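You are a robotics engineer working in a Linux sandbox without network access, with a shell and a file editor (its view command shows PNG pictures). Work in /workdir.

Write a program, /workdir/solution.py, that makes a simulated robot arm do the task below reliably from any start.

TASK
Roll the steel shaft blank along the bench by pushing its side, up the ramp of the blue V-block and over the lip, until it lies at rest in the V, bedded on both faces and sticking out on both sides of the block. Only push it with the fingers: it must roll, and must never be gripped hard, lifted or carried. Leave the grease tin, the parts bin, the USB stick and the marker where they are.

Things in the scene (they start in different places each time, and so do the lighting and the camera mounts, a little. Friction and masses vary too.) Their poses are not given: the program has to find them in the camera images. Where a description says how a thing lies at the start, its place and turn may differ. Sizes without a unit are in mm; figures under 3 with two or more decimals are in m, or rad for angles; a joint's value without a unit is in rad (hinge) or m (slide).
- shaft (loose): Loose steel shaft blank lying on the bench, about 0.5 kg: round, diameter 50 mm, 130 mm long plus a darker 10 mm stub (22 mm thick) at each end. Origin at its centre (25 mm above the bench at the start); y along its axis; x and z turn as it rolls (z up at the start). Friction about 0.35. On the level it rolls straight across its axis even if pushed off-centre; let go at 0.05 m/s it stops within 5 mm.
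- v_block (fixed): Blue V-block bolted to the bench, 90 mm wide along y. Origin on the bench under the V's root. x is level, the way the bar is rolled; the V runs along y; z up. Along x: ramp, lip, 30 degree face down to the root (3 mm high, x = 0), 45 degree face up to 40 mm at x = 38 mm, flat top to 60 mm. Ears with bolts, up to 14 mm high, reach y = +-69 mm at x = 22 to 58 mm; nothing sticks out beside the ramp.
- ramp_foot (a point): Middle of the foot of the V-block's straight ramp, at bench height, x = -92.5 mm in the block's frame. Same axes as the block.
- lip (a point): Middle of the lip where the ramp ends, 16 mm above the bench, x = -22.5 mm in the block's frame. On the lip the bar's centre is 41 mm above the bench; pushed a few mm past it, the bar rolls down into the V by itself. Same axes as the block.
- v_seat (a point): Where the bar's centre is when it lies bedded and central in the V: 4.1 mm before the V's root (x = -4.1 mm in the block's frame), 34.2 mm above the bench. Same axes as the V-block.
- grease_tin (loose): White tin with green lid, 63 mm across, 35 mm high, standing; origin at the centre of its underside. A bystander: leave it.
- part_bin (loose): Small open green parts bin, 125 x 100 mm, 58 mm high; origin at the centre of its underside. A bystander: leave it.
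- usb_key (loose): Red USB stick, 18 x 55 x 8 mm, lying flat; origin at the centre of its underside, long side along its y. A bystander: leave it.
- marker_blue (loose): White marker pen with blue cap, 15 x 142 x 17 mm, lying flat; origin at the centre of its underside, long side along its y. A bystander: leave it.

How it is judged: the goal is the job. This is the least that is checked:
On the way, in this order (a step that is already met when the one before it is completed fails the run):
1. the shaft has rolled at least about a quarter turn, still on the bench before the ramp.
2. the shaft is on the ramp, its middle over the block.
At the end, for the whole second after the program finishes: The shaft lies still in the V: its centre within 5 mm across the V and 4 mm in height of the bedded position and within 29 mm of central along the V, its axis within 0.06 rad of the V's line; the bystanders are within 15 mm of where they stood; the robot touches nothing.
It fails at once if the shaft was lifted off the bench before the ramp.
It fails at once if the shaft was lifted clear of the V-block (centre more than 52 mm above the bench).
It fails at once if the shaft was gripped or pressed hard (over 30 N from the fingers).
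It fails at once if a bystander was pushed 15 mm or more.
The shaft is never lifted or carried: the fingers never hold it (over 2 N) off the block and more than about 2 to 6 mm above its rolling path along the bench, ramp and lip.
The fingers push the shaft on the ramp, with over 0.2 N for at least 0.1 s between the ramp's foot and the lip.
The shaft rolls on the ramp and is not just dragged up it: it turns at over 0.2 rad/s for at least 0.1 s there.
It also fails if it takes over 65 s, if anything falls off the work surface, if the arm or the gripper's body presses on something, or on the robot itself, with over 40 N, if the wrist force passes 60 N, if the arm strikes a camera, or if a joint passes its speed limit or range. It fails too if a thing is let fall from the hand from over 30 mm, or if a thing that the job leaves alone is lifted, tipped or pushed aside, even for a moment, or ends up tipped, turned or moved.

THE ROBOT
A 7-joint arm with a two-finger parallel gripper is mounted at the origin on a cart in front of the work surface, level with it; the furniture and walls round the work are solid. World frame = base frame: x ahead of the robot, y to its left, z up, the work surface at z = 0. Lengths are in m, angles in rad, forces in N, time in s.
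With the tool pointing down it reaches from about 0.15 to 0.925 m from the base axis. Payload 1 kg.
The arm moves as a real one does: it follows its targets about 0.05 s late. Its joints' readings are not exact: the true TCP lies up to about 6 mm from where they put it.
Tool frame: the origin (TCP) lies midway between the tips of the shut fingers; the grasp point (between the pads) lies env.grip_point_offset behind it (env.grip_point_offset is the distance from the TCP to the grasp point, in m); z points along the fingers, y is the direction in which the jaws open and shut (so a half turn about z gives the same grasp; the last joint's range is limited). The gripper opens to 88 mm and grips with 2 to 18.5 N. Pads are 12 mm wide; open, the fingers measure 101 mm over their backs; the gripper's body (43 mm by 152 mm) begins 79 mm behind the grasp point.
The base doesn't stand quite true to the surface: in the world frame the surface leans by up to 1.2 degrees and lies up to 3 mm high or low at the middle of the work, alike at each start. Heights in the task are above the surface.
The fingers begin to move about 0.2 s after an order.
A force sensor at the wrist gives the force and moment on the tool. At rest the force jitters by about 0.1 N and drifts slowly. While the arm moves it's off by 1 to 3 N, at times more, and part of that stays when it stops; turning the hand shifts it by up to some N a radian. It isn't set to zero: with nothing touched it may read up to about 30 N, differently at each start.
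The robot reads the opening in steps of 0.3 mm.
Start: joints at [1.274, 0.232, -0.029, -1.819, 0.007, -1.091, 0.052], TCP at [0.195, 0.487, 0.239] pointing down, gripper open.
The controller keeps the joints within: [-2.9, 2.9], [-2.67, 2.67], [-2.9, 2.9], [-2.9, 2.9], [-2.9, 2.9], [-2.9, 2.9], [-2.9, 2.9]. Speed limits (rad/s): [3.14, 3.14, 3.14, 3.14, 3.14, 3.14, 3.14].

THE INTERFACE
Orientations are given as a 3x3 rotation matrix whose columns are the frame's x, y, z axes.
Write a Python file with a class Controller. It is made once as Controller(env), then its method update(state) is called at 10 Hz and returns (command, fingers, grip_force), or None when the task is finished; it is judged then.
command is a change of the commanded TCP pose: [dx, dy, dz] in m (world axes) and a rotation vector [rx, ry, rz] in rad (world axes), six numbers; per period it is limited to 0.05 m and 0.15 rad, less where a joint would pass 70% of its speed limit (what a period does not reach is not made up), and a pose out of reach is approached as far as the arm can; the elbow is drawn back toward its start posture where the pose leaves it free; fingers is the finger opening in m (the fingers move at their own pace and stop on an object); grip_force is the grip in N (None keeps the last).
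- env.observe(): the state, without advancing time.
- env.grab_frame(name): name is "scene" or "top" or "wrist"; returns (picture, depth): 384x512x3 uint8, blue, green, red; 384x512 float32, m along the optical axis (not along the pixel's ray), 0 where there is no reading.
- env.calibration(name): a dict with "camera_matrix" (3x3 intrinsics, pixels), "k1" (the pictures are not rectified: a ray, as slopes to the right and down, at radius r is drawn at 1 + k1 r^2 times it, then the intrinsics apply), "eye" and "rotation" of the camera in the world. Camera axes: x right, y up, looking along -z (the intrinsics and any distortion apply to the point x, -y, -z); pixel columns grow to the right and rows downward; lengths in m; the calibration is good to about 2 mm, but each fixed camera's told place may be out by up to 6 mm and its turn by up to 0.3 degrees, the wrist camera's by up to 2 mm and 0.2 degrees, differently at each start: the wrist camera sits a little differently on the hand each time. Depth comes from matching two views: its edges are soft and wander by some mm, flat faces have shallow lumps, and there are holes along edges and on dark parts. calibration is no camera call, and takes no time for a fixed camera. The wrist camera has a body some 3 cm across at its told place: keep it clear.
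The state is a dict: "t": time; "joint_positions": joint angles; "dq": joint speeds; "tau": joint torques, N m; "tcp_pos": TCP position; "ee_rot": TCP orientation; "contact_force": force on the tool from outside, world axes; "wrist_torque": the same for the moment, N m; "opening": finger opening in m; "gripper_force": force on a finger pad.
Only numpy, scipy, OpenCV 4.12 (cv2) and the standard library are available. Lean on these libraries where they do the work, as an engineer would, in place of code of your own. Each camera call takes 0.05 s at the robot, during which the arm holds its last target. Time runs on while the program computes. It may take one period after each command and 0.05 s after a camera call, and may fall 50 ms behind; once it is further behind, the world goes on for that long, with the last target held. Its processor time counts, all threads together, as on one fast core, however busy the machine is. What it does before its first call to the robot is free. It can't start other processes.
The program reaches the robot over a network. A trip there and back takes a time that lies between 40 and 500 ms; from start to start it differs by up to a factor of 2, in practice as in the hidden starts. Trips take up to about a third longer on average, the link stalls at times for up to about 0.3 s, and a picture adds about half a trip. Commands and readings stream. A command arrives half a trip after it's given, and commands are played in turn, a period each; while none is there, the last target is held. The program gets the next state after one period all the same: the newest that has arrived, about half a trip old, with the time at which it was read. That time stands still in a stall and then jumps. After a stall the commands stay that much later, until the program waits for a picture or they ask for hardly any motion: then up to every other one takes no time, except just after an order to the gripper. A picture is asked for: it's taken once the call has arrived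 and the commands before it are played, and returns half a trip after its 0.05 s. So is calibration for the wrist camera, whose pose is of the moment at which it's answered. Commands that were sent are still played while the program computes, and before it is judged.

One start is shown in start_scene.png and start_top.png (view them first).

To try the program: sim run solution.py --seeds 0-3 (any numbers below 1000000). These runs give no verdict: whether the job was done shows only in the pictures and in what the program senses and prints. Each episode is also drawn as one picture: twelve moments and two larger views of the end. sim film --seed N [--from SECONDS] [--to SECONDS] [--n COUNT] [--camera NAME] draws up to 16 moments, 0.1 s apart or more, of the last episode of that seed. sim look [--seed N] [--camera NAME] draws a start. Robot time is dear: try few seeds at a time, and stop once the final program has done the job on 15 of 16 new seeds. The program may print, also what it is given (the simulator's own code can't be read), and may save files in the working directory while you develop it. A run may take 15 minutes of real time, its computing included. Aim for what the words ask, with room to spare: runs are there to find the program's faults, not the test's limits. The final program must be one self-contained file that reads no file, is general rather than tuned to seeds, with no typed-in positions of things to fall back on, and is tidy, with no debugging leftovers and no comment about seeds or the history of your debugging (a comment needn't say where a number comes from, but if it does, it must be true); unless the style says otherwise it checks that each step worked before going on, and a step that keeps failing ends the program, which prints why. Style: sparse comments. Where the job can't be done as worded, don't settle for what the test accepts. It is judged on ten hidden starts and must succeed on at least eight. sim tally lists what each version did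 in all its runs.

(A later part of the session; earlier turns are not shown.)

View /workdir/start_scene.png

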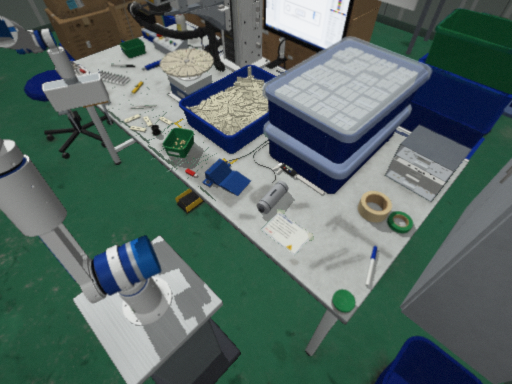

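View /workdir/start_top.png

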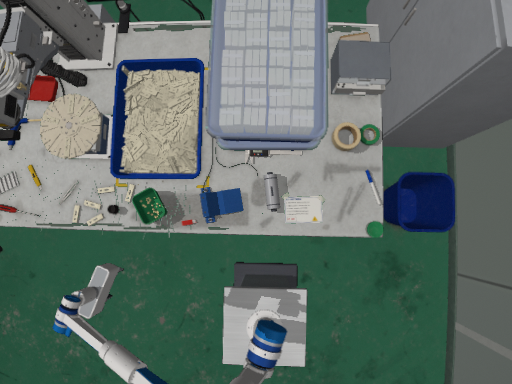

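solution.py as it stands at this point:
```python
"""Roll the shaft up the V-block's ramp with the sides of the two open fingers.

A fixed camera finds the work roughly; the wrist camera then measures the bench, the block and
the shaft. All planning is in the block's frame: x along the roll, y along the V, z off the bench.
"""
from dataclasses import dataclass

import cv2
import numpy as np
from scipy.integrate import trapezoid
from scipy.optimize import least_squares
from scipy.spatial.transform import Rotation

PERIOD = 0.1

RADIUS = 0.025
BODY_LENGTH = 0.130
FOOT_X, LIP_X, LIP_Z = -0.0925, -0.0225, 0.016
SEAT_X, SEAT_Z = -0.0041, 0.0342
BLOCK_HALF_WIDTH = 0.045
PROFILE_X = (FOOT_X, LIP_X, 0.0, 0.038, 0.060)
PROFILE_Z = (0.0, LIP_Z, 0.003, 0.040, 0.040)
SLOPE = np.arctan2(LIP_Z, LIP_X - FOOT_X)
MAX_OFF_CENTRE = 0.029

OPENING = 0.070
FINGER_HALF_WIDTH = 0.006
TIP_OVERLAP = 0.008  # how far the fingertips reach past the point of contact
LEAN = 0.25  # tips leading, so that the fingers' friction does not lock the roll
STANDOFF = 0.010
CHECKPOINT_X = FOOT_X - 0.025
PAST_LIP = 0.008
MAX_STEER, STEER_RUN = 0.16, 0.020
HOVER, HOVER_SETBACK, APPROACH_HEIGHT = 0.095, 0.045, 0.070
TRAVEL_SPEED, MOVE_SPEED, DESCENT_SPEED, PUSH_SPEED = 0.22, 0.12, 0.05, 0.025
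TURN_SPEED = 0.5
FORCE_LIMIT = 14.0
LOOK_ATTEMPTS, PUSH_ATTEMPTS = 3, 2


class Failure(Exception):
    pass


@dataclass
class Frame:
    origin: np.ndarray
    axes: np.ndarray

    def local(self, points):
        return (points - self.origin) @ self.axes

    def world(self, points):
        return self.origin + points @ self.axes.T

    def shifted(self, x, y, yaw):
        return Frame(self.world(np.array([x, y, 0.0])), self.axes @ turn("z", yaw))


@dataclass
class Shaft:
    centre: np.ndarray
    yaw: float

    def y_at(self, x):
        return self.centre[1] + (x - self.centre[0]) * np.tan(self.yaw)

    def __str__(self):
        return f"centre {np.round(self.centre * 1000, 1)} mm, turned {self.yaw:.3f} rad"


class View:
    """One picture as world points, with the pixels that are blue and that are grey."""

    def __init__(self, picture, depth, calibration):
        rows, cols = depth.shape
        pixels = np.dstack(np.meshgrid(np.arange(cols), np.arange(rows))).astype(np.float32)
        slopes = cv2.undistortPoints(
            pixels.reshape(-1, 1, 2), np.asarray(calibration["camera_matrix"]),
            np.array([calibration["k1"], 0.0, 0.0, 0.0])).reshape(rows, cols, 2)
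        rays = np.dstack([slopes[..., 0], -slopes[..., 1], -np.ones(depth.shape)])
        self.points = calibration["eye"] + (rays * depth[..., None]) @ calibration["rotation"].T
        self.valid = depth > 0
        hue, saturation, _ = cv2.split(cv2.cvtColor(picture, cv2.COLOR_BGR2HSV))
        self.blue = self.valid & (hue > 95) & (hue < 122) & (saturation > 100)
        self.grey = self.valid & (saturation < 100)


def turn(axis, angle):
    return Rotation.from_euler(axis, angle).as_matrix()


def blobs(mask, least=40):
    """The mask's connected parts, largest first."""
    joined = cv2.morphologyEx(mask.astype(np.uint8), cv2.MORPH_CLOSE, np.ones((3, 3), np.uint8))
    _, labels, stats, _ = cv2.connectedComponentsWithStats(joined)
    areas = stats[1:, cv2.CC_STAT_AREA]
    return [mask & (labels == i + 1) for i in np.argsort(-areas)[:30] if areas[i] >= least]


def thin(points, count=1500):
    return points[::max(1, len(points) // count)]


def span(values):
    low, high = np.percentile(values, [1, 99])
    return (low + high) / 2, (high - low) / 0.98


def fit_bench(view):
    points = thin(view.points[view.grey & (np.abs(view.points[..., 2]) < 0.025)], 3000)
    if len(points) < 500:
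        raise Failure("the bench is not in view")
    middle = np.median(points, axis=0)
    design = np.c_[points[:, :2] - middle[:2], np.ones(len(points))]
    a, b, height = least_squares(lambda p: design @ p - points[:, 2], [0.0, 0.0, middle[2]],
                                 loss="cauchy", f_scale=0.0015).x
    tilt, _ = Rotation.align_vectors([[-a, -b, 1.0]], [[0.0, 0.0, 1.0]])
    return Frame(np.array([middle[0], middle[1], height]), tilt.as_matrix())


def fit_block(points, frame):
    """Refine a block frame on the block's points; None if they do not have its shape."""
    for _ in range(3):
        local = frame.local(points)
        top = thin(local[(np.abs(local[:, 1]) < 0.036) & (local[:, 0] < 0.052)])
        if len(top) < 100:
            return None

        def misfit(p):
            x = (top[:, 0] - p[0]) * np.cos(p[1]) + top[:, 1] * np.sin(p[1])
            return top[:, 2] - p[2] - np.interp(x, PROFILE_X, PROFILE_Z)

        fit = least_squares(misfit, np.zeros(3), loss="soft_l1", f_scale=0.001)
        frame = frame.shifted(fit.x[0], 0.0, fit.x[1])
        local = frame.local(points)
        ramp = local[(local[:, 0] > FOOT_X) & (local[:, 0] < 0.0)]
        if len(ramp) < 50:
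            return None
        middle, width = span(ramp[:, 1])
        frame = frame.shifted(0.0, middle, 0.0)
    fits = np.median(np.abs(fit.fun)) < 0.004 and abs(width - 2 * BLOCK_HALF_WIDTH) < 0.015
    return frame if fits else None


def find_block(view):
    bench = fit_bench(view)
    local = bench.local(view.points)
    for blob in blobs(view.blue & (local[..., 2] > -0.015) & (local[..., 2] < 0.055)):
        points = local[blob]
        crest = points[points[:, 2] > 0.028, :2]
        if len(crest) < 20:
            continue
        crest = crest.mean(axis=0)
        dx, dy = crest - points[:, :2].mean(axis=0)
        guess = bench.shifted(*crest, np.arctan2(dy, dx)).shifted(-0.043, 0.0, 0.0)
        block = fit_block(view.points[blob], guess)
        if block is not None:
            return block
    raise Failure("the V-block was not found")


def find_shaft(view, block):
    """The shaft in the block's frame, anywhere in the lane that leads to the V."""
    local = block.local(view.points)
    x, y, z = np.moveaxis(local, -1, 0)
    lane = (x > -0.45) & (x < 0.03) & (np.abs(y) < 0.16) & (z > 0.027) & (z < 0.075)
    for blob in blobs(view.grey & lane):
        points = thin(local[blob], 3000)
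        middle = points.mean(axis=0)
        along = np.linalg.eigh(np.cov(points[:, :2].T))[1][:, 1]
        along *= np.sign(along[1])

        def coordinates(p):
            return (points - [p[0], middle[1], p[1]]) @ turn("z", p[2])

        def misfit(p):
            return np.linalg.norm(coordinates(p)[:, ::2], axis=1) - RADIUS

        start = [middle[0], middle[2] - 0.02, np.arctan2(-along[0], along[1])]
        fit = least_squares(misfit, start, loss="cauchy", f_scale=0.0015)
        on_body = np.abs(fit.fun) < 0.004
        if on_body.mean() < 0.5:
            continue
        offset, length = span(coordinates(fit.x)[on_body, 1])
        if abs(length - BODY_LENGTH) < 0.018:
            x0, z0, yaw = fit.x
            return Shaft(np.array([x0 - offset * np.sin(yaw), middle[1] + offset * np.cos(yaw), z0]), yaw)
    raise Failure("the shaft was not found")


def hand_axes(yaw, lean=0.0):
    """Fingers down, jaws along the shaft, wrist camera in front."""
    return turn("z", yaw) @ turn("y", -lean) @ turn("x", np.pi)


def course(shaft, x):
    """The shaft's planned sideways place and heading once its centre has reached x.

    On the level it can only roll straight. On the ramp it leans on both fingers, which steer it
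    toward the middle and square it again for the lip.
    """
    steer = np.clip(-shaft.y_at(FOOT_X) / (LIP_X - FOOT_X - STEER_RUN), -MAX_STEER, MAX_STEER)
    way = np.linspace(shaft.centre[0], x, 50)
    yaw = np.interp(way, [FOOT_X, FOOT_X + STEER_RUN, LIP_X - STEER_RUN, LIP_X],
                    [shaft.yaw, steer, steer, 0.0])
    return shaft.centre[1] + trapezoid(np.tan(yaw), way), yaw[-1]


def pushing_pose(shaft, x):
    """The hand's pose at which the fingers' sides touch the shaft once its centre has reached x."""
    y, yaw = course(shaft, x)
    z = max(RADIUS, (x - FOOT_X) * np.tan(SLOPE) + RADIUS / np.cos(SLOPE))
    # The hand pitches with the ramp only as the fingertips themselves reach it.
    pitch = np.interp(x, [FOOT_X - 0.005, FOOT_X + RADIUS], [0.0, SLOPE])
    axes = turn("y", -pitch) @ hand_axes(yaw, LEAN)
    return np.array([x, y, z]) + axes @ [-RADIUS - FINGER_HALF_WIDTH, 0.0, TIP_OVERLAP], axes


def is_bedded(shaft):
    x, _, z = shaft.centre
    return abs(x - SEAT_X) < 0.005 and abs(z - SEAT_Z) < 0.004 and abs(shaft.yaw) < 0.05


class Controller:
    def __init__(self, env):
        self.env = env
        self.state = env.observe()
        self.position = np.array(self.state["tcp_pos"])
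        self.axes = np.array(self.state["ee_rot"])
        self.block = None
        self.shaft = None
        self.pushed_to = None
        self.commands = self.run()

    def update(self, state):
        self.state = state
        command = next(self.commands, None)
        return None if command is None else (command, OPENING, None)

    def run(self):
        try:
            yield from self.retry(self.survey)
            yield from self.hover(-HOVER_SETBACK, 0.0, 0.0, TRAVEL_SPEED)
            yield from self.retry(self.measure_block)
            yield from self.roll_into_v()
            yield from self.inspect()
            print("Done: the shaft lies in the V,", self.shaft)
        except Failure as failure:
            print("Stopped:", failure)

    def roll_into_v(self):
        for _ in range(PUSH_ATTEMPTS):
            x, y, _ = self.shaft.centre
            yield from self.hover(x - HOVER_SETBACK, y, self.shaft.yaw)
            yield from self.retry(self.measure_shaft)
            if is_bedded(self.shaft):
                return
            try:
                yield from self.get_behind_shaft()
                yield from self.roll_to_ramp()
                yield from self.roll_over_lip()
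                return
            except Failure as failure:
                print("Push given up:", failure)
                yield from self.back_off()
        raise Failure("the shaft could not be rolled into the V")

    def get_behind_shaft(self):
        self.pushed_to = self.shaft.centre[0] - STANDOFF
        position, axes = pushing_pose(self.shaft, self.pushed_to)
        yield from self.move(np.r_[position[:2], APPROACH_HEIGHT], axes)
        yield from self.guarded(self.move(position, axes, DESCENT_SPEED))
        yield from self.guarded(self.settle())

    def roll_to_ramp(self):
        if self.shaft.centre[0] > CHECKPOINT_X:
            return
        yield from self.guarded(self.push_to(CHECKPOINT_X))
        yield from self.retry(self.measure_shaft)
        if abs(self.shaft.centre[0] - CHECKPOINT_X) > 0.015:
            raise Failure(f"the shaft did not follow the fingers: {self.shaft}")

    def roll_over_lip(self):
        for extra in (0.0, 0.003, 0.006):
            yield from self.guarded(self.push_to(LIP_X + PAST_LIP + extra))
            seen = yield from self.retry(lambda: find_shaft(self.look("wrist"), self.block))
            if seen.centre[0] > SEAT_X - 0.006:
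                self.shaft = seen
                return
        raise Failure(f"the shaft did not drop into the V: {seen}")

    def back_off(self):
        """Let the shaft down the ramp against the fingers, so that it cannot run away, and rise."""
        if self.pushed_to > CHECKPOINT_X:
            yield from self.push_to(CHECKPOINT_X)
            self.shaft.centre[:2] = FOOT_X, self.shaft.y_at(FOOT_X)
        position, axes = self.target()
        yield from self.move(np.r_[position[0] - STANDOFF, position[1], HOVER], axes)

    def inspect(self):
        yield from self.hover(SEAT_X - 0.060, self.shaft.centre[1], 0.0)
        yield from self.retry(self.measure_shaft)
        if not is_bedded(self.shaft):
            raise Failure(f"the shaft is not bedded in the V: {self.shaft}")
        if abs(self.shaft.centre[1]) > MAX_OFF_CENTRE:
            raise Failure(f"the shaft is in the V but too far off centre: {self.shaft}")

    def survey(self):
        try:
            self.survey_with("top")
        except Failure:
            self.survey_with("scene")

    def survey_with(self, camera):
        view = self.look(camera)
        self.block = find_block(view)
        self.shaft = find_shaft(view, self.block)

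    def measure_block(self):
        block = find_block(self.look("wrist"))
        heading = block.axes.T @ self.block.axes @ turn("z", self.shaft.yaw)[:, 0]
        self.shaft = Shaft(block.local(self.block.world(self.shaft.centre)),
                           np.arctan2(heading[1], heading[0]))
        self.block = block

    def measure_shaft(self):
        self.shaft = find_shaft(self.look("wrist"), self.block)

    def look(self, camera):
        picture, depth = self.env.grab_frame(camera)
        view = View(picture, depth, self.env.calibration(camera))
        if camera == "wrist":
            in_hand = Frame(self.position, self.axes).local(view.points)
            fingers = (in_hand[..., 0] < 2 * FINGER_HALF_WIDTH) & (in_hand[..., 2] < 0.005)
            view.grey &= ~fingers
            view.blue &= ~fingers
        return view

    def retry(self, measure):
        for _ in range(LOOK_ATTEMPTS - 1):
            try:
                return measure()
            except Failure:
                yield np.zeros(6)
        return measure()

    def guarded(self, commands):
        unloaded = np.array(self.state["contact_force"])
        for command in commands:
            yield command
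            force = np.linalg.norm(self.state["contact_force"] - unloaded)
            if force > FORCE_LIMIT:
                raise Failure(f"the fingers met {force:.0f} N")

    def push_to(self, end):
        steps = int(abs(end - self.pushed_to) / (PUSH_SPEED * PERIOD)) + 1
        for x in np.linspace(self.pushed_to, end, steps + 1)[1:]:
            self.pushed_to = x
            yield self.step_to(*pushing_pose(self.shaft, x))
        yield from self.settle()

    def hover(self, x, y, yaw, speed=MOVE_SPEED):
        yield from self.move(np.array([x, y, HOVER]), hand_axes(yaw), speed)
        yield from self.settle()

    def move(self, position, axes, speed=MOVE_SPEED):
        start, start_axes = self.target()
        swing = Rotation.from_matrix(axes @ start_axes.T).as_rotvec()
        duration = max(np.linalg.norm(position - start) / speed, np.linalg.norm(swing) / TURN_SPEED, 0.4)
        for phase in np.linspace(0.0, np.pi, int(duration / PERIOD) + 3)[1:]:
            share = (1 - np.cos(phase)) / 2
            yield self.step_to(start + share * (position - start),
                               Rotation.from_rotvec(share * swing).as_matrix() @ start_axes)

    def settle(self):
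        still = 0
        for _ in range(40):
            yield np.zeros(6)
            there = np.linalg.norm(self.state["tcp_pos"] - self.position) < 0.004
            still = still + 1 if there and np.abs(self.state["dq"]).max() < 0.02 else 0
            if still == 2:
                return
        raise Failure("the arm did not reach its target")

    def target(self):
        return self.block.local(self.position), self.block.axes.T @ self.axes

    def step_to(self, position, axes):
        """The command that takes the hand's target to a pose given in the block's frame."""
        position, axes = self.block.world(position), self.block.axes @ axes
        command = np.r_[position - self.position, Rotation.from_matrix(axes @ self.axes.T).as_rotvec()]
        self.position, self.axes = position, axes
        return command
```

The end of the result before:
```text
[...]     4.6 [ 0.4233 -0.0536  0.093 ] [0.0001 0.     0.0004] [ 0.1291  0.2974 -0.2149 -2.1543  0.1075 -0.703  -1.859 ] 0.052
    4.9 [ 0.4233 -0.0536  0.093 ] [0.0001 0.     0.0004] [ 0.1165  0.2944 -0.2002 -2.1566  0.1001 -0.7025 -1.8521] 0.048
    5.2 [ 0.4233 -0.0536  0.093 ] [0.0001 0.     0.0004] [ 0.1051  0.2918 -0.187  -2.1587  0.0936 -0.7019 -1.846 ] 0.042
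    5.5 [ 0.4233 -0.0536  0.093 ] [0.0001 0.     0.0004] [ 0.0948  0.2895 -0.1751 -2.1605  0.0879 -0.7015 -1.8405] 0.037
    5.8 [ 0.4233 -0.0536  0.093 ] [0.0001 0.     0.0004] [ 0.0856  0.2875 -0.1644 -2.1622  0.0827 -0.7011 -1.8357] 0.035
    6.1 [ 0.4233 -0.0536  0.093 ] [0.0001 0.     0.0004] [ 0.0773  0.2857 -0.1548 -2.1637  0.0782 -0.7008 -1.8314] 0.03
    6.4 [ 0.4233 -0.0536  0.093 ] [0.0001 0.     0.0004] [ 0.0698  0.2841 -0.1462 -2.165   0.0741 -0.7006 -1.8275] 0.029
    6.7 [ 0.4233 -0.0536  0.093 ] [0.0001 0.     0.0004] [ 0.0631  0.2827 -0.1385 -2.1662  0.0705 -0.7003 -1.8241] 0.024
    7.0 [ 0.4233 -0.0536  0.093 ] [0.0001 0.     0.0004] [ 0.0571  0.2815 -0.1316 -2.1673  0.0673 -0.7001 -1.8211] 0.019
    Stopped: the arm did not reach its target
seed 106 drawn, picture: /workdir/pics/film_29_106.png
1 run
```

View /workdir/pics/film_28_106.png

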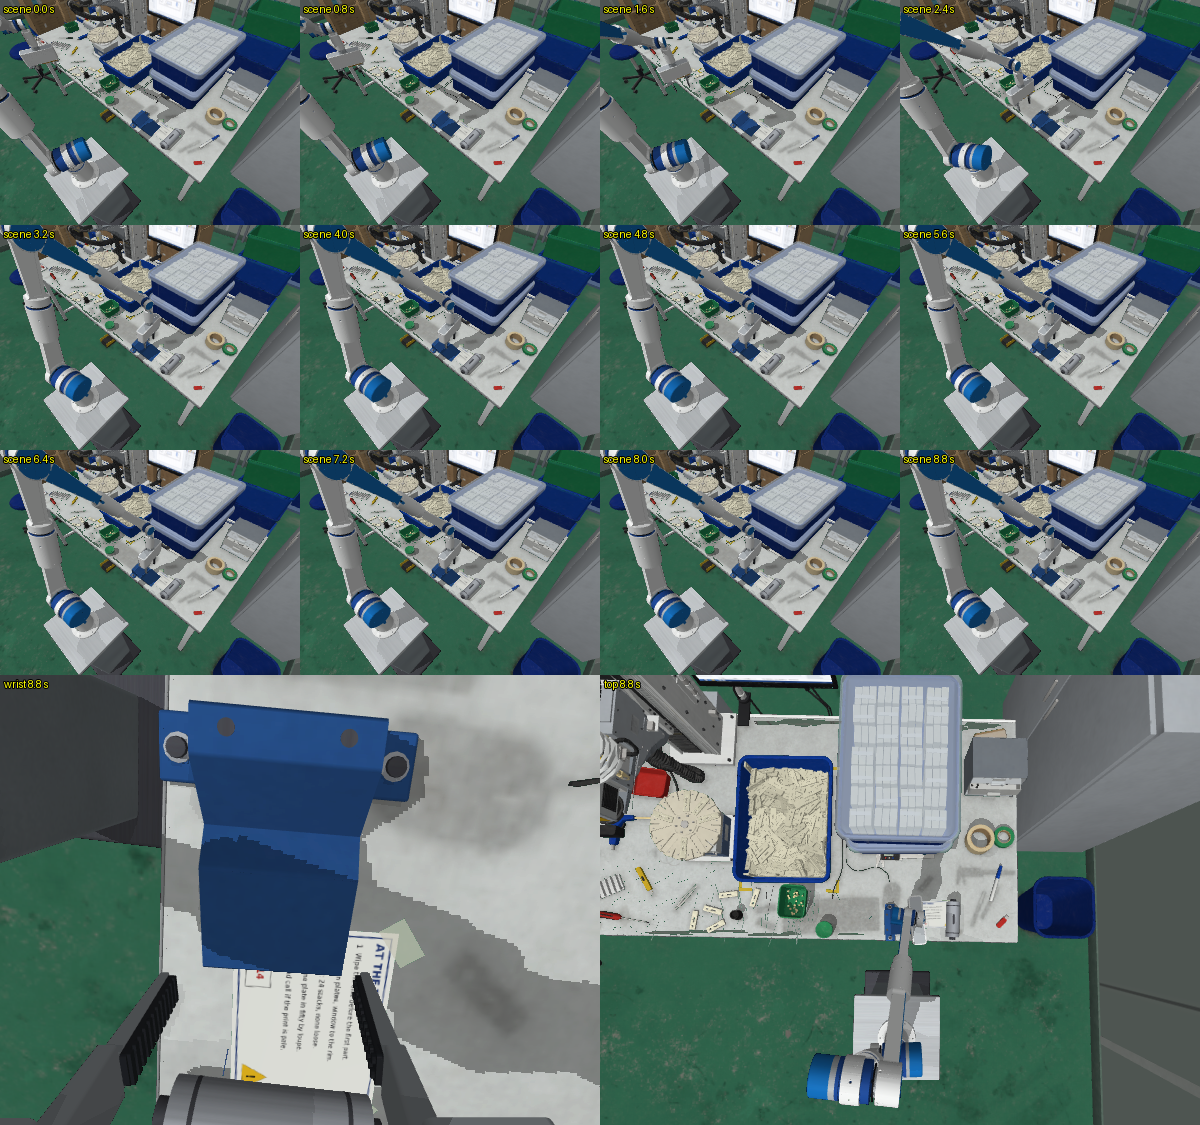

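```bash
cd /workdir; python3 - <<'E'
s=open('solution.py').read()
a=s.index('    def settle'); b=s.index('    def target')
s=s[:a]+'''    def settle(self):
        """Wait until the hand is at rest at its target; the elbow may still be drifting."""
        still = 0
        for _ in range(40):
            before = self.state
            yield np.zeros(6)
            if self.state["t"] == before["t"]:
                continue
            there = np.linalg.norm(self.state["tcp_pos"] - self.position) < 0.004
            moved = np.linalg.norm(self.state["tcp_pos"] - before["tcp_pos"])
            still = still + 1 if there and moved < 0.005 * (self.state["t"] - before["t"]) else 0
            if still == 2:
                return
        raise Failure("the arm did not reach its target")

'''+s[b:]
open('solution.py','w').write(s)
E
sim run solution.py --seeds 106; sim run solution.py --seeds 200-207
```

```text
seed 106: ran (21.69 s, 0.1 s of it while the program computed)
  peaks (forces smoothed over 0.04 s; joint_speed as a share of its limit): {'wrist_N': 2.2, 'joint_speed': 0.39}
  printed:
    Done: the shaft lies in the V, centre [-3.6 -4.5 33.9] mm, turned 0.000 rad
seed 106 drawn, picture: /workdir/pics/film_30_106.png
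1 run
seed 200: ran (23.38 s, 0.12 s of it while the program computed)
  peaks (forces smoothed over 0.04 s; joint_speed as a share of its limit): {'wrist_N': 3.12, 'joint_speed': 0.32}
  printed:
    Done: the shaft lies in the V, centre [-3.6 -0.6 33.9] mm, turned 0.003 rad
seed 201: ran (25.57 s, 0.12 s of it while the program computed)
  peaks (forces smoothed over 0.04 s; joint_speed as a share of its limit): {'wrist_N': 3.55, 'joint_speed': 0.35}
  printed:
    Done: the shaft lies in the V, centre [-4.2  0.  34.2] mm, turned 0.007 rad
seed 202: ran (24.37 s, 0.12 s of it while the program computed)
  peaks (forces smoothed over 0.04 s; joint_speed as a share of its limit): {'wrist_N': 2.97, 'joint_speed': 0.37}
  printed:
    Done: the shaft lies in the V, centre [-3.3  1.6 34.1] mm, turned 0.004 rad
seed 203: ran (25.62 s, 0.17 s of it while the program computed)
  peaks (forces smoothed over 0.04 s; joint_speed as a share of its limit): {'wrist_N': 3.57, 'joint_speed': 0.32}
  printed:
    Done: the shaft lies in the V, centre [-3.7 -0.3 33.9] mm, turned 0.001 rad
seed 204: ran (25.45 s, 0.07 s of it while the program computed)
  peaks (forces smoothed over 0.04 s; joint_speed as a share of its limit): {'wrist_N': 3.67, 'joint_speed': 0.33}
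  printed:
    Done: the shaft lies in the V, centre [-3.6 -5.3 33.6] mm, turned 0.002 rad
seed 205: ran (24.12 s, 0.12 s of it while the program computed)
  peaks (forces smoothed over 0.04 s; joint_speed as a share of its limit): {'wrist_N': 4.14, 'joint_speed': 0.36}
  printed:
    Done: the shaft lies in the V, centre [-4.1 -9.7 34.1] mm, turned 0.002 rad
seed 206: ran (21.97 s)
  peaks (forces smoothed over 0.04 s; joint_speed as a share of its limit): {'wrist_N': 4.02, 'joint_speed': 0.31}
  printed:
    Done: the shaft lies in the V, centre [-3.7  1.4 33.8] mm, turned 0.005 rad
seed 207: ran (22.42 s, 0.1 s of it while the program computed)
  peaks (forces smoothed over 0.04 s; joint_speed as a share of its limit): {'wrist_N': 3.26, 'joint_speed': 0.34}
  printed:
    Done: the shaft lies in the V, centre [-3.7  0.  33.9] mm, turned -0.001 rad
seed 200 drawn, picture: /workdir/pics/film_38_200.png
seed 201 drawn, picture: /workdir/pics/film_38_201.png
seed 202 drawn, picture: /workdir/pics/film_38_202.png
seed 203 drawn, picture: /workdir/pics/film_38_203.png
seed 204 drawn, picture: /workdir/pics/film_38_204.png
seed 205 drawn, picture: /workdir/pics/film_38_205.png
seed 206 drawn, picture: /workdir/pics/film_38_206.png
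seed 207 drawn, picture: /workdir/pics/film_38_207.png
8 run
```

```bash
cd /workdir; sim run solution.py --seeds 208-215; python3 - <<'E'
import cv2,numpy as np,glob
T=[]
for s in range(200,216):
    im=cv2.imread(glob.glob(f'pics/film_*_{s}.png')[0])
    a=cv2.resize(im[75:225,110:260],(200,200),interpolation=cv2.INTER_CUBIC); b=cv2.resize(im[525:675,1010:1160],(200,200),interpolation=cv2.INTER_CUBIC)
    w=cv2.resize(im[675:1000,50:500],(277,200)); t=np.hstack([a,b,w]); cv2.putText(t,str(s),(405,190),0,.6,(0,0,255),2); T.append(t)
cv2.imwrite('m.png',np.vstack([np.hstack(T[i:i+2]) for i in range(0,16,2)]))
E
sim tally
```

View /workdir/m.png

```text
seed 208: ran (22.13 s, 0.07 s of it while the program computed)
  peaks (forces smoothed over 0.04 s; joint_speed as a share of its limit): {'wrist_N': 4.1, 'joint_speed': 0.32}
  printed:
    Done: the shaft lies in the V, centre [-3.6  5.4 34.1] mm, turned 0.001 rad
seed 209: ran (25.05 s, 0.11 s of it while the program computed)
  peaks (forces smoothed over 0.04 s; joint_speed as a share of its limit): {'wrist_N': 3.81, 'joint_speed': 0.3}
  printed:
    Done: the shaft lies in the V, centre [-3.7  2.5 33.8] mm, turned -0.001 rad
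seed 210: ran (25.99 s, 0.12 s of it while the program computed)
  peaks (forces smoothed over 0.04 s; joint_speed as a share of its limit): {'wrist_N': 6.97, 'joint_speed': 0.37}
  printed:
    Done: the shaft lies in the V, centre [-4.   0.2 34.2] mm, turned -0.000 rad
seed 211: ran (25.29 s, 0.12 s of it while the program computed)
  peaks (forces smoothed over 0.04 s; joint_speed as a share of its limit): {'wrist_N': 3.79, 'joint_speed': 0.36}
  printed:
    Done: the shaft lies in the V, centre [-4.4  1.1 33.6] mm, turned -0.002 rad
seed 212: ran (24.91 s, 0.11 s of it while the program computed)
  peaks (forces smoothed over 0.04 s; joint_speed as a share of its limit): {'wrist_N': 2.8, 'joint_speed': 0.35}
  printed:
    Done: the shaft lies in the V, centre [-3.5  0.6 33.8] mm, turned 0.001 rad
seed 213: ran (23.86 s, 0.07 s of it while the program computed)
  peaks (forces smoothed over 0.04 s; joint_speed as a share of its limit): {'wrist_N': 2.71, 'joint_speed': 0.36}
  printed:
    Done: the shaft lies in the V, centre [-4.  -0.7 33.9] mm, turned 0.005 rad
seed 214: ran (23.4 s, 0.1 s of it while the program computed)
  peaks (forces smoothed over 0.04 s; joint_speed as a share of its limit): {'wrist_N': 2.2, 'joint_speed': 0.36}
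  printed:
    Done: the shaft lies in the V, centre [-3.9 -2.3 33.5] mm, turned 0.001 rad
seed 215: ran (22.97 s, 0.11 s of it while the program computed)
  peaks (forces smoothed over 0.04 s; joint_speed as a share of its limit): {'wrist_N': 3.05, 'joint_speed': 0.38}
  printed:
    Done: the shaft lies in the V, centre [-4.   0.9 33.4] mm, turned 0.004 rad
seed 208 drawn, picture: /workdir/pics/film_46_208.png
seed 209 drawn, picture: /workdir/pics/film_46_209.png
seed 210 drawn, picture: /workdir/pics/film_46_210.png
seed 211 drawn, picture: /workdir/pics/film_46_211.png
seed 212 drawn, picture: /workdir/pics/film_46_212.png
seed 213 drawn, picture: /workdir/pics/film_46_213.png
seed 214 drawn, picture: /workdir/pics/film_46_214.png
seed 215 drawn, picture: /workdir/pics/film_46_215.png
8 run
version 1, cap.py: 2 runs, on seeds 0-1; peak wrist force 0 N, highest fall 0 mm, largest shift of a thing to be left alone 0 mm
version 2, cap2.py: 3 runs, on seeds 1-3; peak wrist force 0 N, highest fall 0 mm, largest shift of a thing to be left alone 0 mm
version 3, dev.py: 1 runs, on seeds 2; peak wrist force 4 N, highest fall 1 mm, largest shift of a thing to be left alone 0 mm
version 4, dev.py: 1 runs, on seeds 2; peak wrist force 5 N, highest fall 0 mm, largest shift of a thing to be left alone 0 mm
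version 5, dev.py: 6 runs, on seeds 2-7; peak wrist force 4 N, highest fall 1 mm, largest shift of a thing to be left alone 0 mm
version 6, dev.py: 2 runs, on seeds 5,7; peak wrist force 4 N, highest fall 1 mm, largest shift of a thing to be left alone 0 mm
version 7, dev.py: 4 runs, on seeds 23,26,28,35; peak wrist force 3 N, highest fall 1 mm, largest shift of a thing to be left alone 0 mm
version 8, dev2.py: 1 runs, on seeds 3; peak wrist force 5 N, highest fall 0 mm, largest shift of a thing to be left alone 0 mm
version 9, solution.py: 8 runs, on seeds 100-107; peak wrist force 5 N, highest fall 1 mm, largest shift of a thing to be left alone 0 mm
version 10, dev2.py: 1 runs, on seeds 106; peak wrist force 1 N, highest fall 0 mm, largest shift of a thing to be left alone 0 mm
version 11, solution.py as it stands: 17 runs, on seeds 106,200-215; peak wrist force 7 N, highest fall 1 mm, largest shift of a thing to be left alone 0 mm
```

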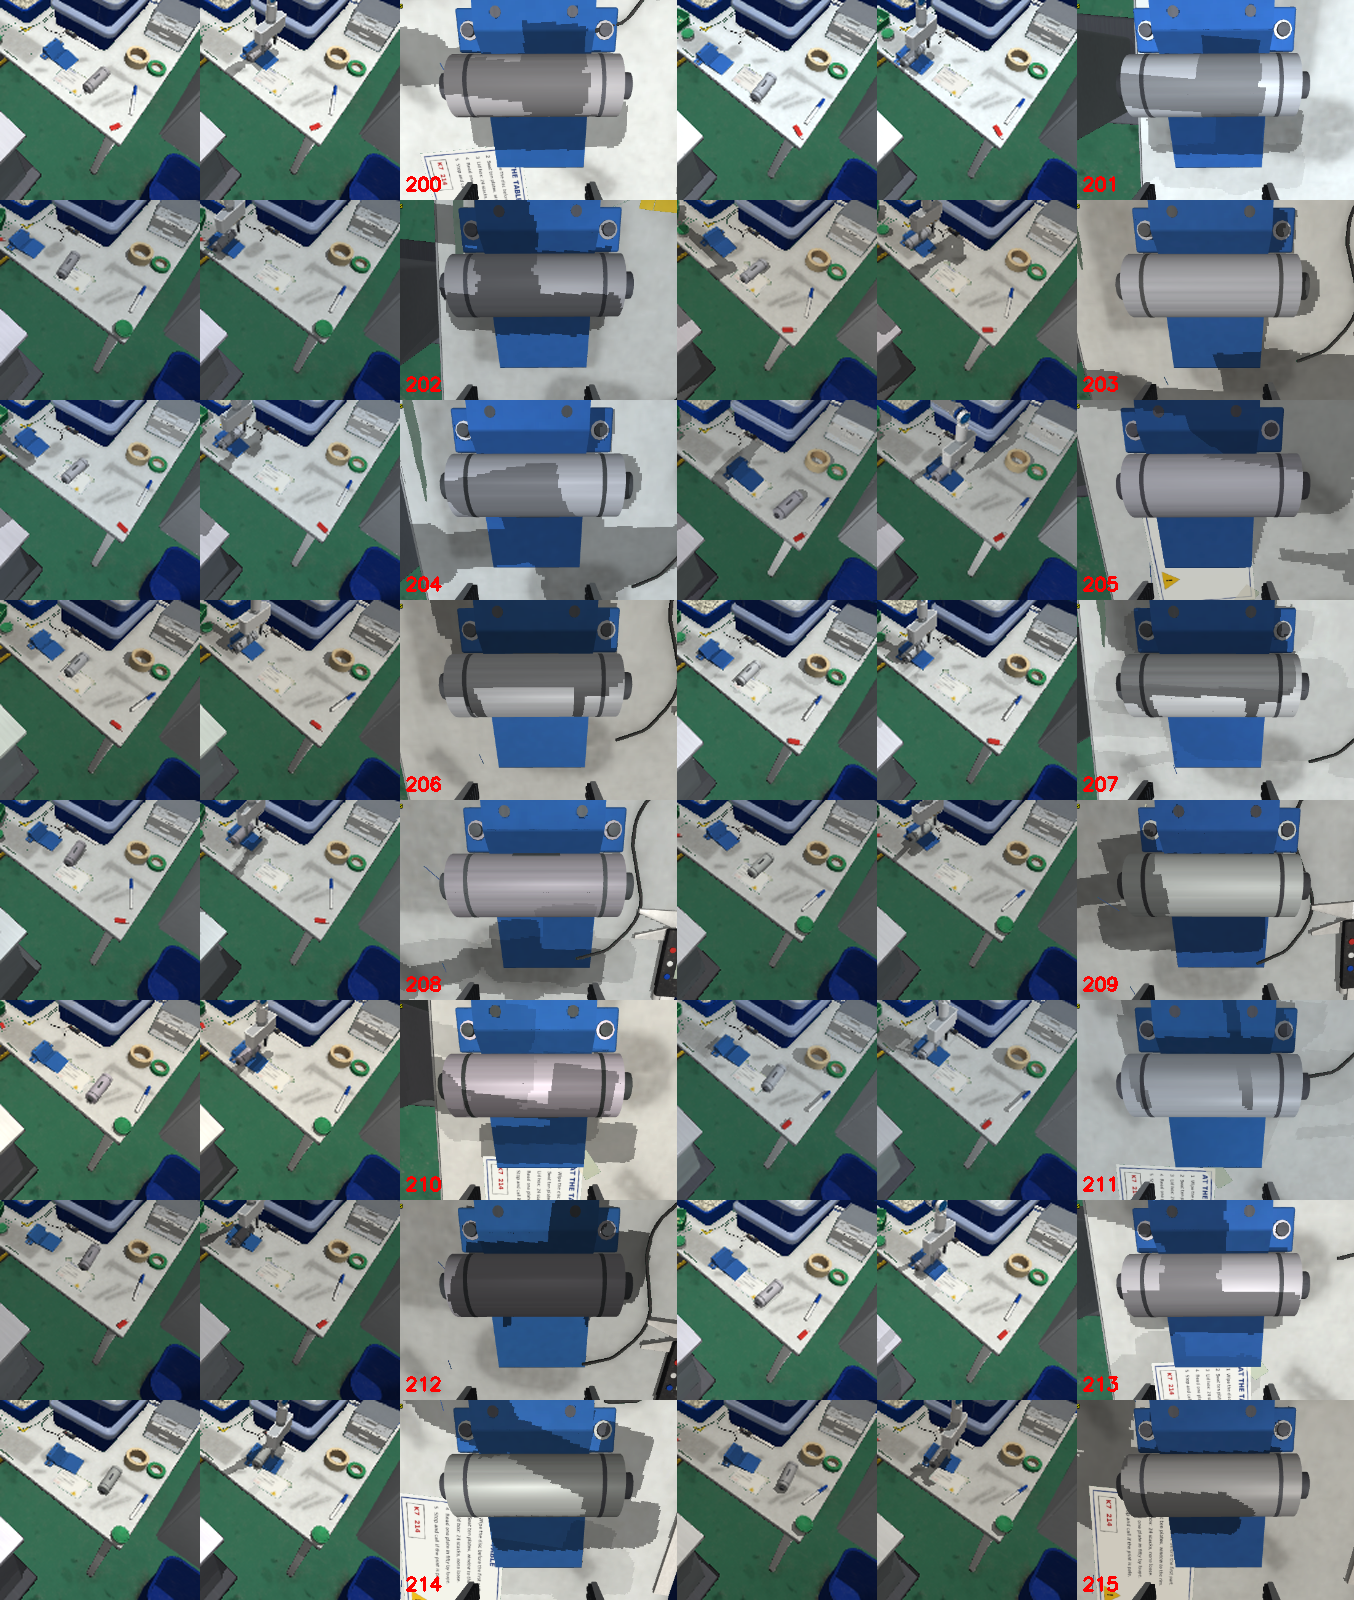

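```bash
cd /workdir; sim film --seed 210 --from 18.3 --to 23.2 --n 16 --camera wrist;  sim film --seed 210 --from 9.5 --to 18.3 --n 16 --camera wrist
```

View /workdir/pics/part_4_210.png

View /workdir/pics/part_5_210.png

```text
picture: /workdir/pics/part_4_210.png
picture: /workdir/pics/part_5_210.png
```

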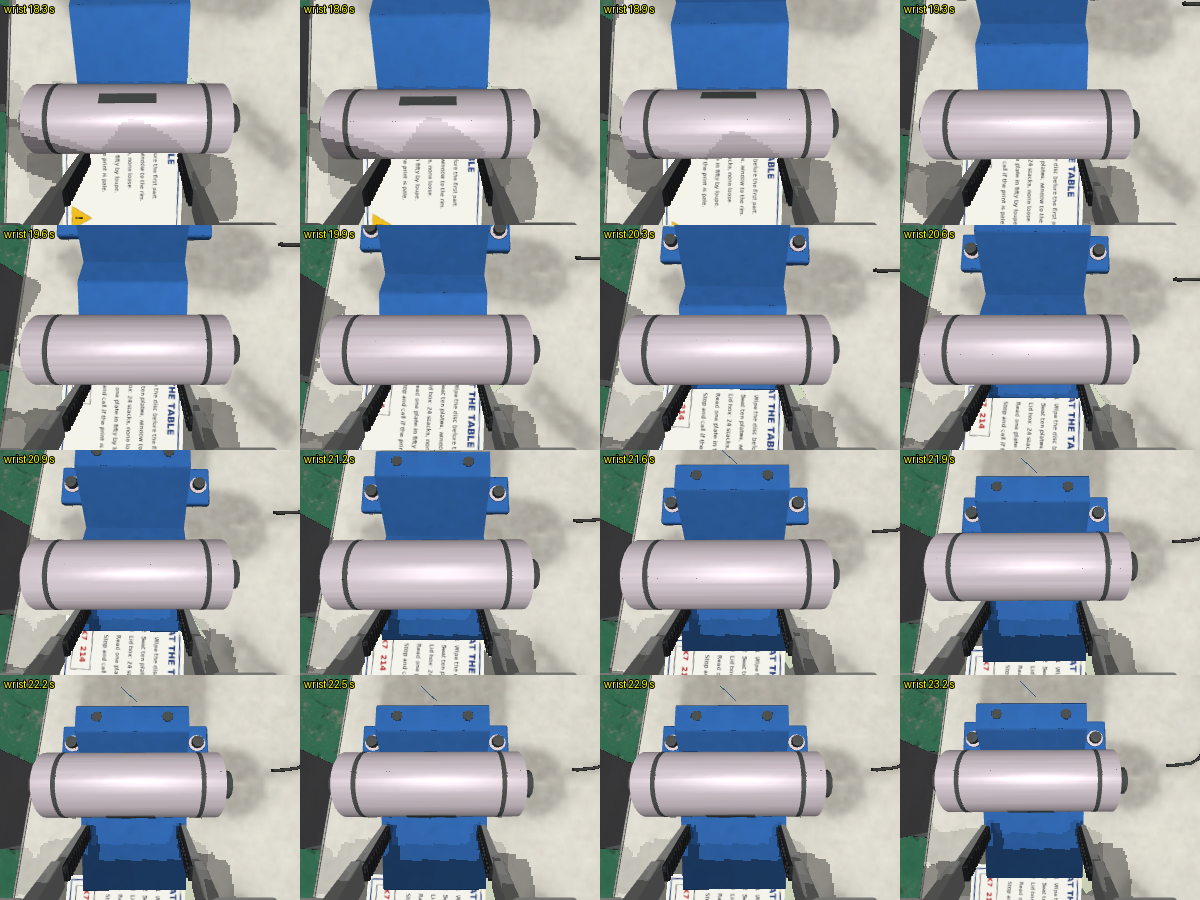

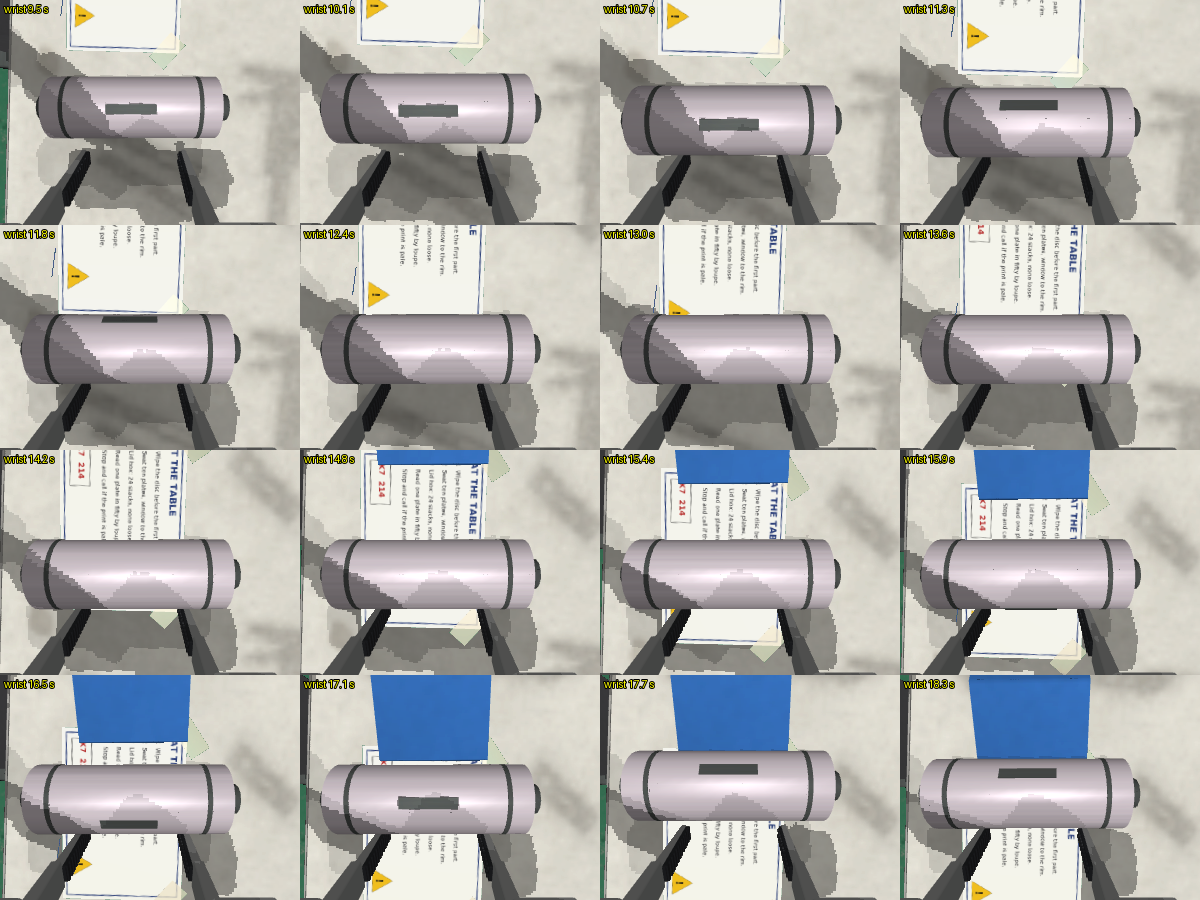

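```bash
cd /workdir; rm -rf cap.py cap2.py dev.py dev2.py exp.py hook.py hook2.py t.py u.py m.png data __pycache__; sed -n 50,400p solution.py; sim tally | tail -1
```

```text
    def local(self, points):
        return (points - self.origin) @ self.axes

    def world(self, points):
        return self.origin + points @ self.axes.T

    def shifted(self, x, y, yaw):
        return Frame(self.world(np.array([x, y, 0.0])), self.axes @ turn("z", yaw))


@dataclass
class Shaft:
    centre: np.ndarray
    yaw: float

    def y_at(self, x):
        return self.centre[1] + (x - self.centre[0]) * np.tan(self.yaw)

    def __str__(self):
        return f"centre {np.round(self.centre * 1000, 1)} mm, turned {self.yaw:.3f} rad"


class View:
    """One picture as world points, with the pixels that are blue and that are grey."""

    def __init__(self, picture, depth, calibration):
        rows, cols = depth.shape
        pixels = np.dstack(np.meshgrid(np.arange(cols), np.arange(rows))).astype(np.float32)
        slopes = cv2.undistortPoints(
            pixels.reshape(-1, 1, 2), np.asarray(calibration["camera_matrix"]),
            np.array([calibration["k1"], 0.0, 0.0, 0.0])).reshape(rows, cols, 2)
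        rays = np.dstack([slopes[..., 0], -slopes[..., 1], -np.ones(depth.shape)])
        self.points = calibration["eye"] + (rays * depth[..., None]) @ calibration["rotation"].T
        self.valid = depth > 0
        hue, saturation, _ = cv2.split(cv2.cvtColor(picture, cv2.COLOR_BGR2HSV))
        self.blue = self.valid & (hue > 95) & (hue < 122) & (saturation > 100)
        self.grey = self.valid & (saturation < 100)


def turn(axis, angle):
    return Rotation.from_euler(axis, angle).as_matrix()


def blobs(mask, least=40):
    """The mask's connected parts, largest first."""
    joined = cv2.morphologyEx(mask.astype(np.uint8), cv2.MORPH_CLOSE, np.ones((3, 3), np.uint8))
    _, labels, stats, _ = cv2.connectedComponentsWithStats(joined)
    areas = stats[1:, cv2.CC_STAT_AREA]
    return [mask & (labels == i + 1) for i in np.argsort(-areas)[:30] if areas[i] >= least]


def thin(points, count=1500):
    return points[::max(1, len(points) // count)]


def span(values):
    low, high = np.percentile(values, [1, 99])
    return (low + high) / 2, (high - low) / 0.98


def fit_bench(view):
    points = thin(view.points[view.grey & (np.abs(view.points[..., 2]) < 0.025)], 3000)
    if len(points) < 500:
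        raise Failure("the bench is not in view")
    middle = np.median(points, axis=0)
    design = np.c_[points[:, :2] - middle[:2], np.ones(len(points))]
    a, b, height = least_squares(lambda p: design @ p - points[:, 2], [0.0, 0.0, middle[2]],
                                 loss="cauchy", f_scale=0.0015).x
    tilt, _ = Rotation.align_vectors([[-a, -b, 1.0]], [[0.0, 0.0, 1.0]])
    return Frame(np.array([middle[0], middle[1], height]), tilt.as_matrix())


def fit_block(points, frame):
    """Refine a block frame on the block's points; None if they do not have its shape."""
    for _ in range(3):
        local = frame.local(points)
        top = thin(local[(np.abs(local[:, 1]) < 0.036) & (local[:, 0] < 0.052)])
        if len(top) < 100:
            return None

        def misfit(p):
            x = (top[:, 0] - p[0]) * np.cos(p[1]) + top[:, 1] * np.sin(p[1])
            return top[:, 2] - p[2] - np.interp(x, PROFILE_X, PROFILE_Z)

        fit = least_squares(misfit, np.zeros(3), loss="soft_l1", f_scale=0.001)
        frame = frame.shifted(fit.x[0], 0.0, fit.x[1])
        local = frame.local(points)
        ramp = local[(local[:, 0] > FOOT_X) & (local[:, 0] < 0.0)]
        if len(ramp) < 50:
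            return None
        middle, width = span(ramp[:, 1])
        frame = frame.shifted(0.0, middle, 0.0)
    fits = np.median(np.abs(fit.fun)) < 0.004 and abs(width - 2 * BLOCK_HALF_WIDTH) < 0.015
    return frame if fits else None


def find_block(view):
    bench = fit_bench(view)
    local = bench.local(view.points)
    for blob in blobs(view.blue & (local[..., 2] > -0.015) & (local[..., 2] < 0.055)):
        points = local[blob]
        crest = points[points[:, 2] > 0.028, :2]
        if len(crest) < 20:
            continue
        crest = crest.mean(axis=0)
        dx, dy = crest - points[:, :2].mean(axis=0)
        guess = bench.shifted(*crest, np.arctan2(dy, dx)).shifted(-0.043, 0.0, 0.0)
        block = fit_block(view.points[blob], guess)
        if block is not None:
            return block
    raise Failure("the V-block was not found")


def find_shaft(view, block):
    """The shaft in the block's frame, anywhere in the lane that leads to the V."""
    local = block.local(view.points)
    x, y, z = np.moveaxis(local, -1, 0)
    lane = (x > -0.45) & (x < 0.03) & (np.abs(y) < 0.16) & (z > 0.027) & (z < 0.075)
    for blob in blobs(view.grey & lane):
        points = thin(local[blob], 3000)
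        middle = points.mean(axis=0)
        along = np.linalg.eigh(np.cov(points[:, :2].T))[1][:, 1]
        along *= np.sign(along[1])

        def coordinates(p):
            return (points - [p[0], middle[1], p[1]]) @ turn("z", p[2])

        def misfit(p):
            return np.linalg.norm(coordinates(p)[:, ::2], axis=1) - RADIUS

        start = [middle[0], middle[2] - 0.02, np.arctan2(-along[0], along[1])]
        fit = least_squares(misfit, start, loss="cauchy", f_scale=0.0015)
        on_body = np.abs(fit.fun) < 0.004
        if on_body.mean() < 0.5:
            continue
        offset, length = span(coordinates(fit.x)[on_body, 1])
        if abs(length - BODY_LENGTH) < 0.018:
            x0, z0, yaw = fit.x
            return Shaft(np.array([x0 - offset * np.sin(yaw), middle[1] + offset * np.cos(yaw), z0]), yaw)
    raise Failure("the shaft was not found")


def hand_axes(yaw, lean=0.0):
    """Fingers down, jaws along the shaft, wrist camera in front."""
    return turn("z", yaw) @ turn("y", -lean) @ turn("x", np.pi)


def course(shaft, x):
    """The shaft's planned sideways place and heading once its centre has reached x.

    On the level it can only roll straight. On the ramp it leans on both fingers, which steer it
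    toward the middle and square it again for the lip.
    """
    steer = np.clip(-shaft.y_at(FOOT_X) / (LIP_X - FOOT_X - STEER_RUN), -MAX_STEER, MAX_STEER)
    way = np.linspace(shaft.centre[0], x, 50)
    yaw = np.interp(way, [FOOT_X, FOOT_X + STEER_RUN, LIP_X - STEER_RUN, LIP_X],
                    [shaft.yaw, steer, steer, 0.0])
    return shaft.centre[1] + trapezoid(np.tan(yaw), way), yaw[-1]


def pushing_pose(shaft, x):
    """The hand's pose at which the fingers' sides touch the shaft once its centre has reached x."""
    y, yaw = course(shaft, x)
    z = max(RADIUS, (x - FOOT_X) * np.tan(SLOPE) + RADIUS / np.cos(SLOPE))
    # The hand pitches with the ramp only as the fingertips themselves reach it.
    pitch = np.interp(x, [FOOT_X - 0.005, FOOT_X + RADIUS], [0.0, SLOPE])
    axes = turn("y", -pitch) @ hand_axes(yaw, LEAN)
    return np.array([x, y, z]) + axes @ [-RADIUS - FINGER_HALF_WIDTH, 0.0, TIP_OVERLAP], axes


def is_bedded(shaft):
    x, _, z = shaft.centre
    return abs(x - SEAT_X) < 0.005 and abs(z - SEAT_Z) < 0.004 and abs(shaft.yaw) < 0.05


class Controller:
    def __init__(self, env):
        self.env = env
        self.state = env.observe()
        self.position = np.array(self.state["tcp_pos"])
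        self.axes = np.array(self.state["ee_rot"])
        self.block = None
        self.shaft = None
        self.pushed_to = None
        self.commands = self.run()

    def update(self, state):
        self.state = state
        command = next(self.commands, None)
        return None if command is None else (command, OPENING, None)

    def run(self):
        try:
            yield from self.retry(self.survey)
            yield from self.hover(-HOVER_SETBACK, 0.0, 0.0, TRAVEL_SPEED)
            yield from self.retry(self.measure_block)
            yield from self.roll_into_v()
            yield from self.inspect()
            print("Done: the shaft lies in the V,", self.shaft)
        except Failure as failure:
            print("Stopped:", failure)

    def roll_into_v(self):
        for _ in range(PUSH_ATTEMPTS):
            x, y, _ = self.shaft.centre
            yield from self.hover(x - HOVER_SETBACK, y, self.shaft.yaw)
            yield from self.retry(self.measure_shaft)
            if is_bedded(self.shaft):
                return
            try:
                yield from self.get_behind_shaft()
                yield from self.roll_to_ramp()
                yield from self.roll_over_lip()
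                return
            except Failure as failure:
                print("Push given up:", failure)
                yield from self.back_off()
        raise Failure("the shaft could not be rolled into the V")

    def get_behind_shaft(self):
        self.pushed_to = self.shaft.centre[0] - STANDOFF
        position, axes = pushing_pose(self.shaft, self.pushed_to)
        yield from self.move(np.r_[position[:2], APPROACH_HEIGHT], axes)
        yield from self.guarded(self.move(position, axes, DESCENT_SPEED))
        yield from self.guarded(self.settle())

    def roll_to_ramp(self):
        if self.shaft.centre[0] > CHECKPOINT_X:
            return
        yield from self.guarded(self.push_to(CHECKPOINT_X))
        yield from self.retry(self.measure_shaft)
        if abs(self.shaft.centre[0] - CHECKPOINT_X) > 0.015:
            raise Failure(f"the shaft did not follow the fingers: {self.shaft}")

    def roll_over_lip(self):
        for extra in (0.0, 0.003, 0.006):
            yield from self.guarded(self.push_to(LIP_X + PAST_LIP + extra))
            seen = yield from self.retry(lambda: find_shaft(self.look("wrist"), self.block))
            if seen.centre[0] > SEAT_X - 0.006:
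                self.shaft = seen
                return
        raise Failure(f"the shaft did not drop into the V: {seen}")

    def back_off(self):
        """Let the shaft down the ramp against the fingers, so that it cannot run away, and rise."""
        if self.pushed_to > CHECKPOINT_X:
            yield from self.push_to(CHECKPOINT_X)
            self.shaft.centre[:2] = FOOT_X, self.shaft.y_at(FOOT_X)
        position, axes = self.target()
        yield from self.move(np.r_[position[0] - STANDOFF, position[1], HOVER], axes)

    def inspect(self):
        yield from self.hover(SEAT_X - 0.060, self.shaft.centre[1], 0.0)
        yield from self.retry(self.measure_shaft)
        if not is_bedded(self.shaft):
            raise Failure(f"the shaft is not bedded in the V: {self.shaft}")
        if abs(self.shaft.centre[1]) > MAX_OFF_CENTRE:
            raise Failure(f"the shaft is in the V but too far off centre: {self.shaft}")

    def survey(self):
        try:
            self.survey_with("top")
        except Failure:
            self.survey_with("scene")

    def survey_with(self, camera):
        view = self.look(camera)
        self.block = find_block(view)
        self.shaft = find_shaft(view, self.block)

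    def measure_block(self):
        block = find_block(self.look("wrist"))
        heading = block.axes.T @ self.block.axes @ turn("z", self.shaft.yaw)[:, 0]
        self.shaft = Shaft(block.local(self.block.world(self.shaft.centre)),
                           np.arctan2(heading[1], heading[0]))
        self.block = block

    def measure_shaft(self):
        self.shaft = find_shaft(self.look("wrist"), self.block)

    def look(self, camera):
        picture, depth = self.env.grab_frame(camera)
        view = View(picture, depth, self.env.calibration(camera))
        if camera == "wrist":
            in_hand = Frame(self.position, self.axes).local(view.points)
            fingers = (in_hand[..., 0] < 2 * FINGER_HALF_WIDTH) & (in_hand[..., 2] < 0.005)
            view.grey &= ~fingers
            view.blue &= ~fingers
        return view

    def retry(self, measure):
        for _ in range(LOOK_ATTEMPTS - 1):
            try:
                return measure()
            except Failure:
                yield np.zeros(6)
        return measure()

    def guarded(self, commands):
        unloaded = np.array(self.state["contact_force"])
        for command in commands:
            yield command
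            force = np.linalg.norm(self.state["contact_force"] - unloaded)
            if force > FORCE_LIMIT:
                raise Failure(f"the fingers met {force:.0f} N")

    def push_to(self, end):
        steps = int(abs(end - self.pushed_to) / (PUSH_SPEED * PERIOD)) + 1
        for x in np.linspace(self.pushed_to, end, steps + 1)[1:]:
            self.pushed_to = x
            yield self.step_to(*pushing_pose(self.shaft, x))
        yield from self.settle()

    def hover(self, x, y, yaw, speed=MOVE_SPEED):
        yield from self.move(np.array([x, y, HOVER]), hand_axes(yaw), speed)
        yield from self.settle()

    def move(self, position, axes, speed=MOVE_SPEED):
        start, start_axes = self.target()
        swing = Rotation.from_matrix(axes @ start_axes.T).as_rotvec()
        duration = max(np.linalg.norm(position - start) / speed, np.linalg.norm(swing) / TURN_SPEED, 0.4)
        for phase in np.linspace(0.0, np.pi, int(duration / PERIOD) + 3)[1:]:
            share = (1 - np.cos(phase)) / 2
            yield self.step_to(start + share * (position - start),
                               Rotation.from_rotvec(share * swing).as_matrix() @ start_axes)

    def settle(self):
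        """Wait until the hand is at rest at its target; the elbow may still be drifting."""
        still = 0
        for _ in range(40):
            before = self.state
            yield np.zeros(6)
            if self.state["t"] == before["t"]:
                continue
            there = np.linalg.norm(self.state["tcp_pos"] - self.position) < 0.004
            moved = np.linalg.norm(self.state["tcp_pos"] - before["tcp_pos"])
            still = still + 1 if there and moved < 0.005 * (self.state["t"] - before["t"]) else 0
            if still == 2:
                return
        raise Failure("the arm did not reach its target")

    def target(self):
        return self.block.local(self.position), self.block.axes.T @ self.axes

    def step_to(self, position, axes):
        """The command that takes the hand's target to a pose given in the block's frame."""
        position, axes = self.block.world(position), self.block.axes @ axes
        command = np.r_[position - self.position, Rotation.from_matrix(axes @ self.axes.T).as_rotvec()]
        self.position, self.axes = position, axes
        return command
version 11, solution.py as it stands: 17 runs, on seeds 106,200-215; peak wrist force 7 N, highest fall 1 mm, largest shift of a thing to be left alone 0 mm
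```

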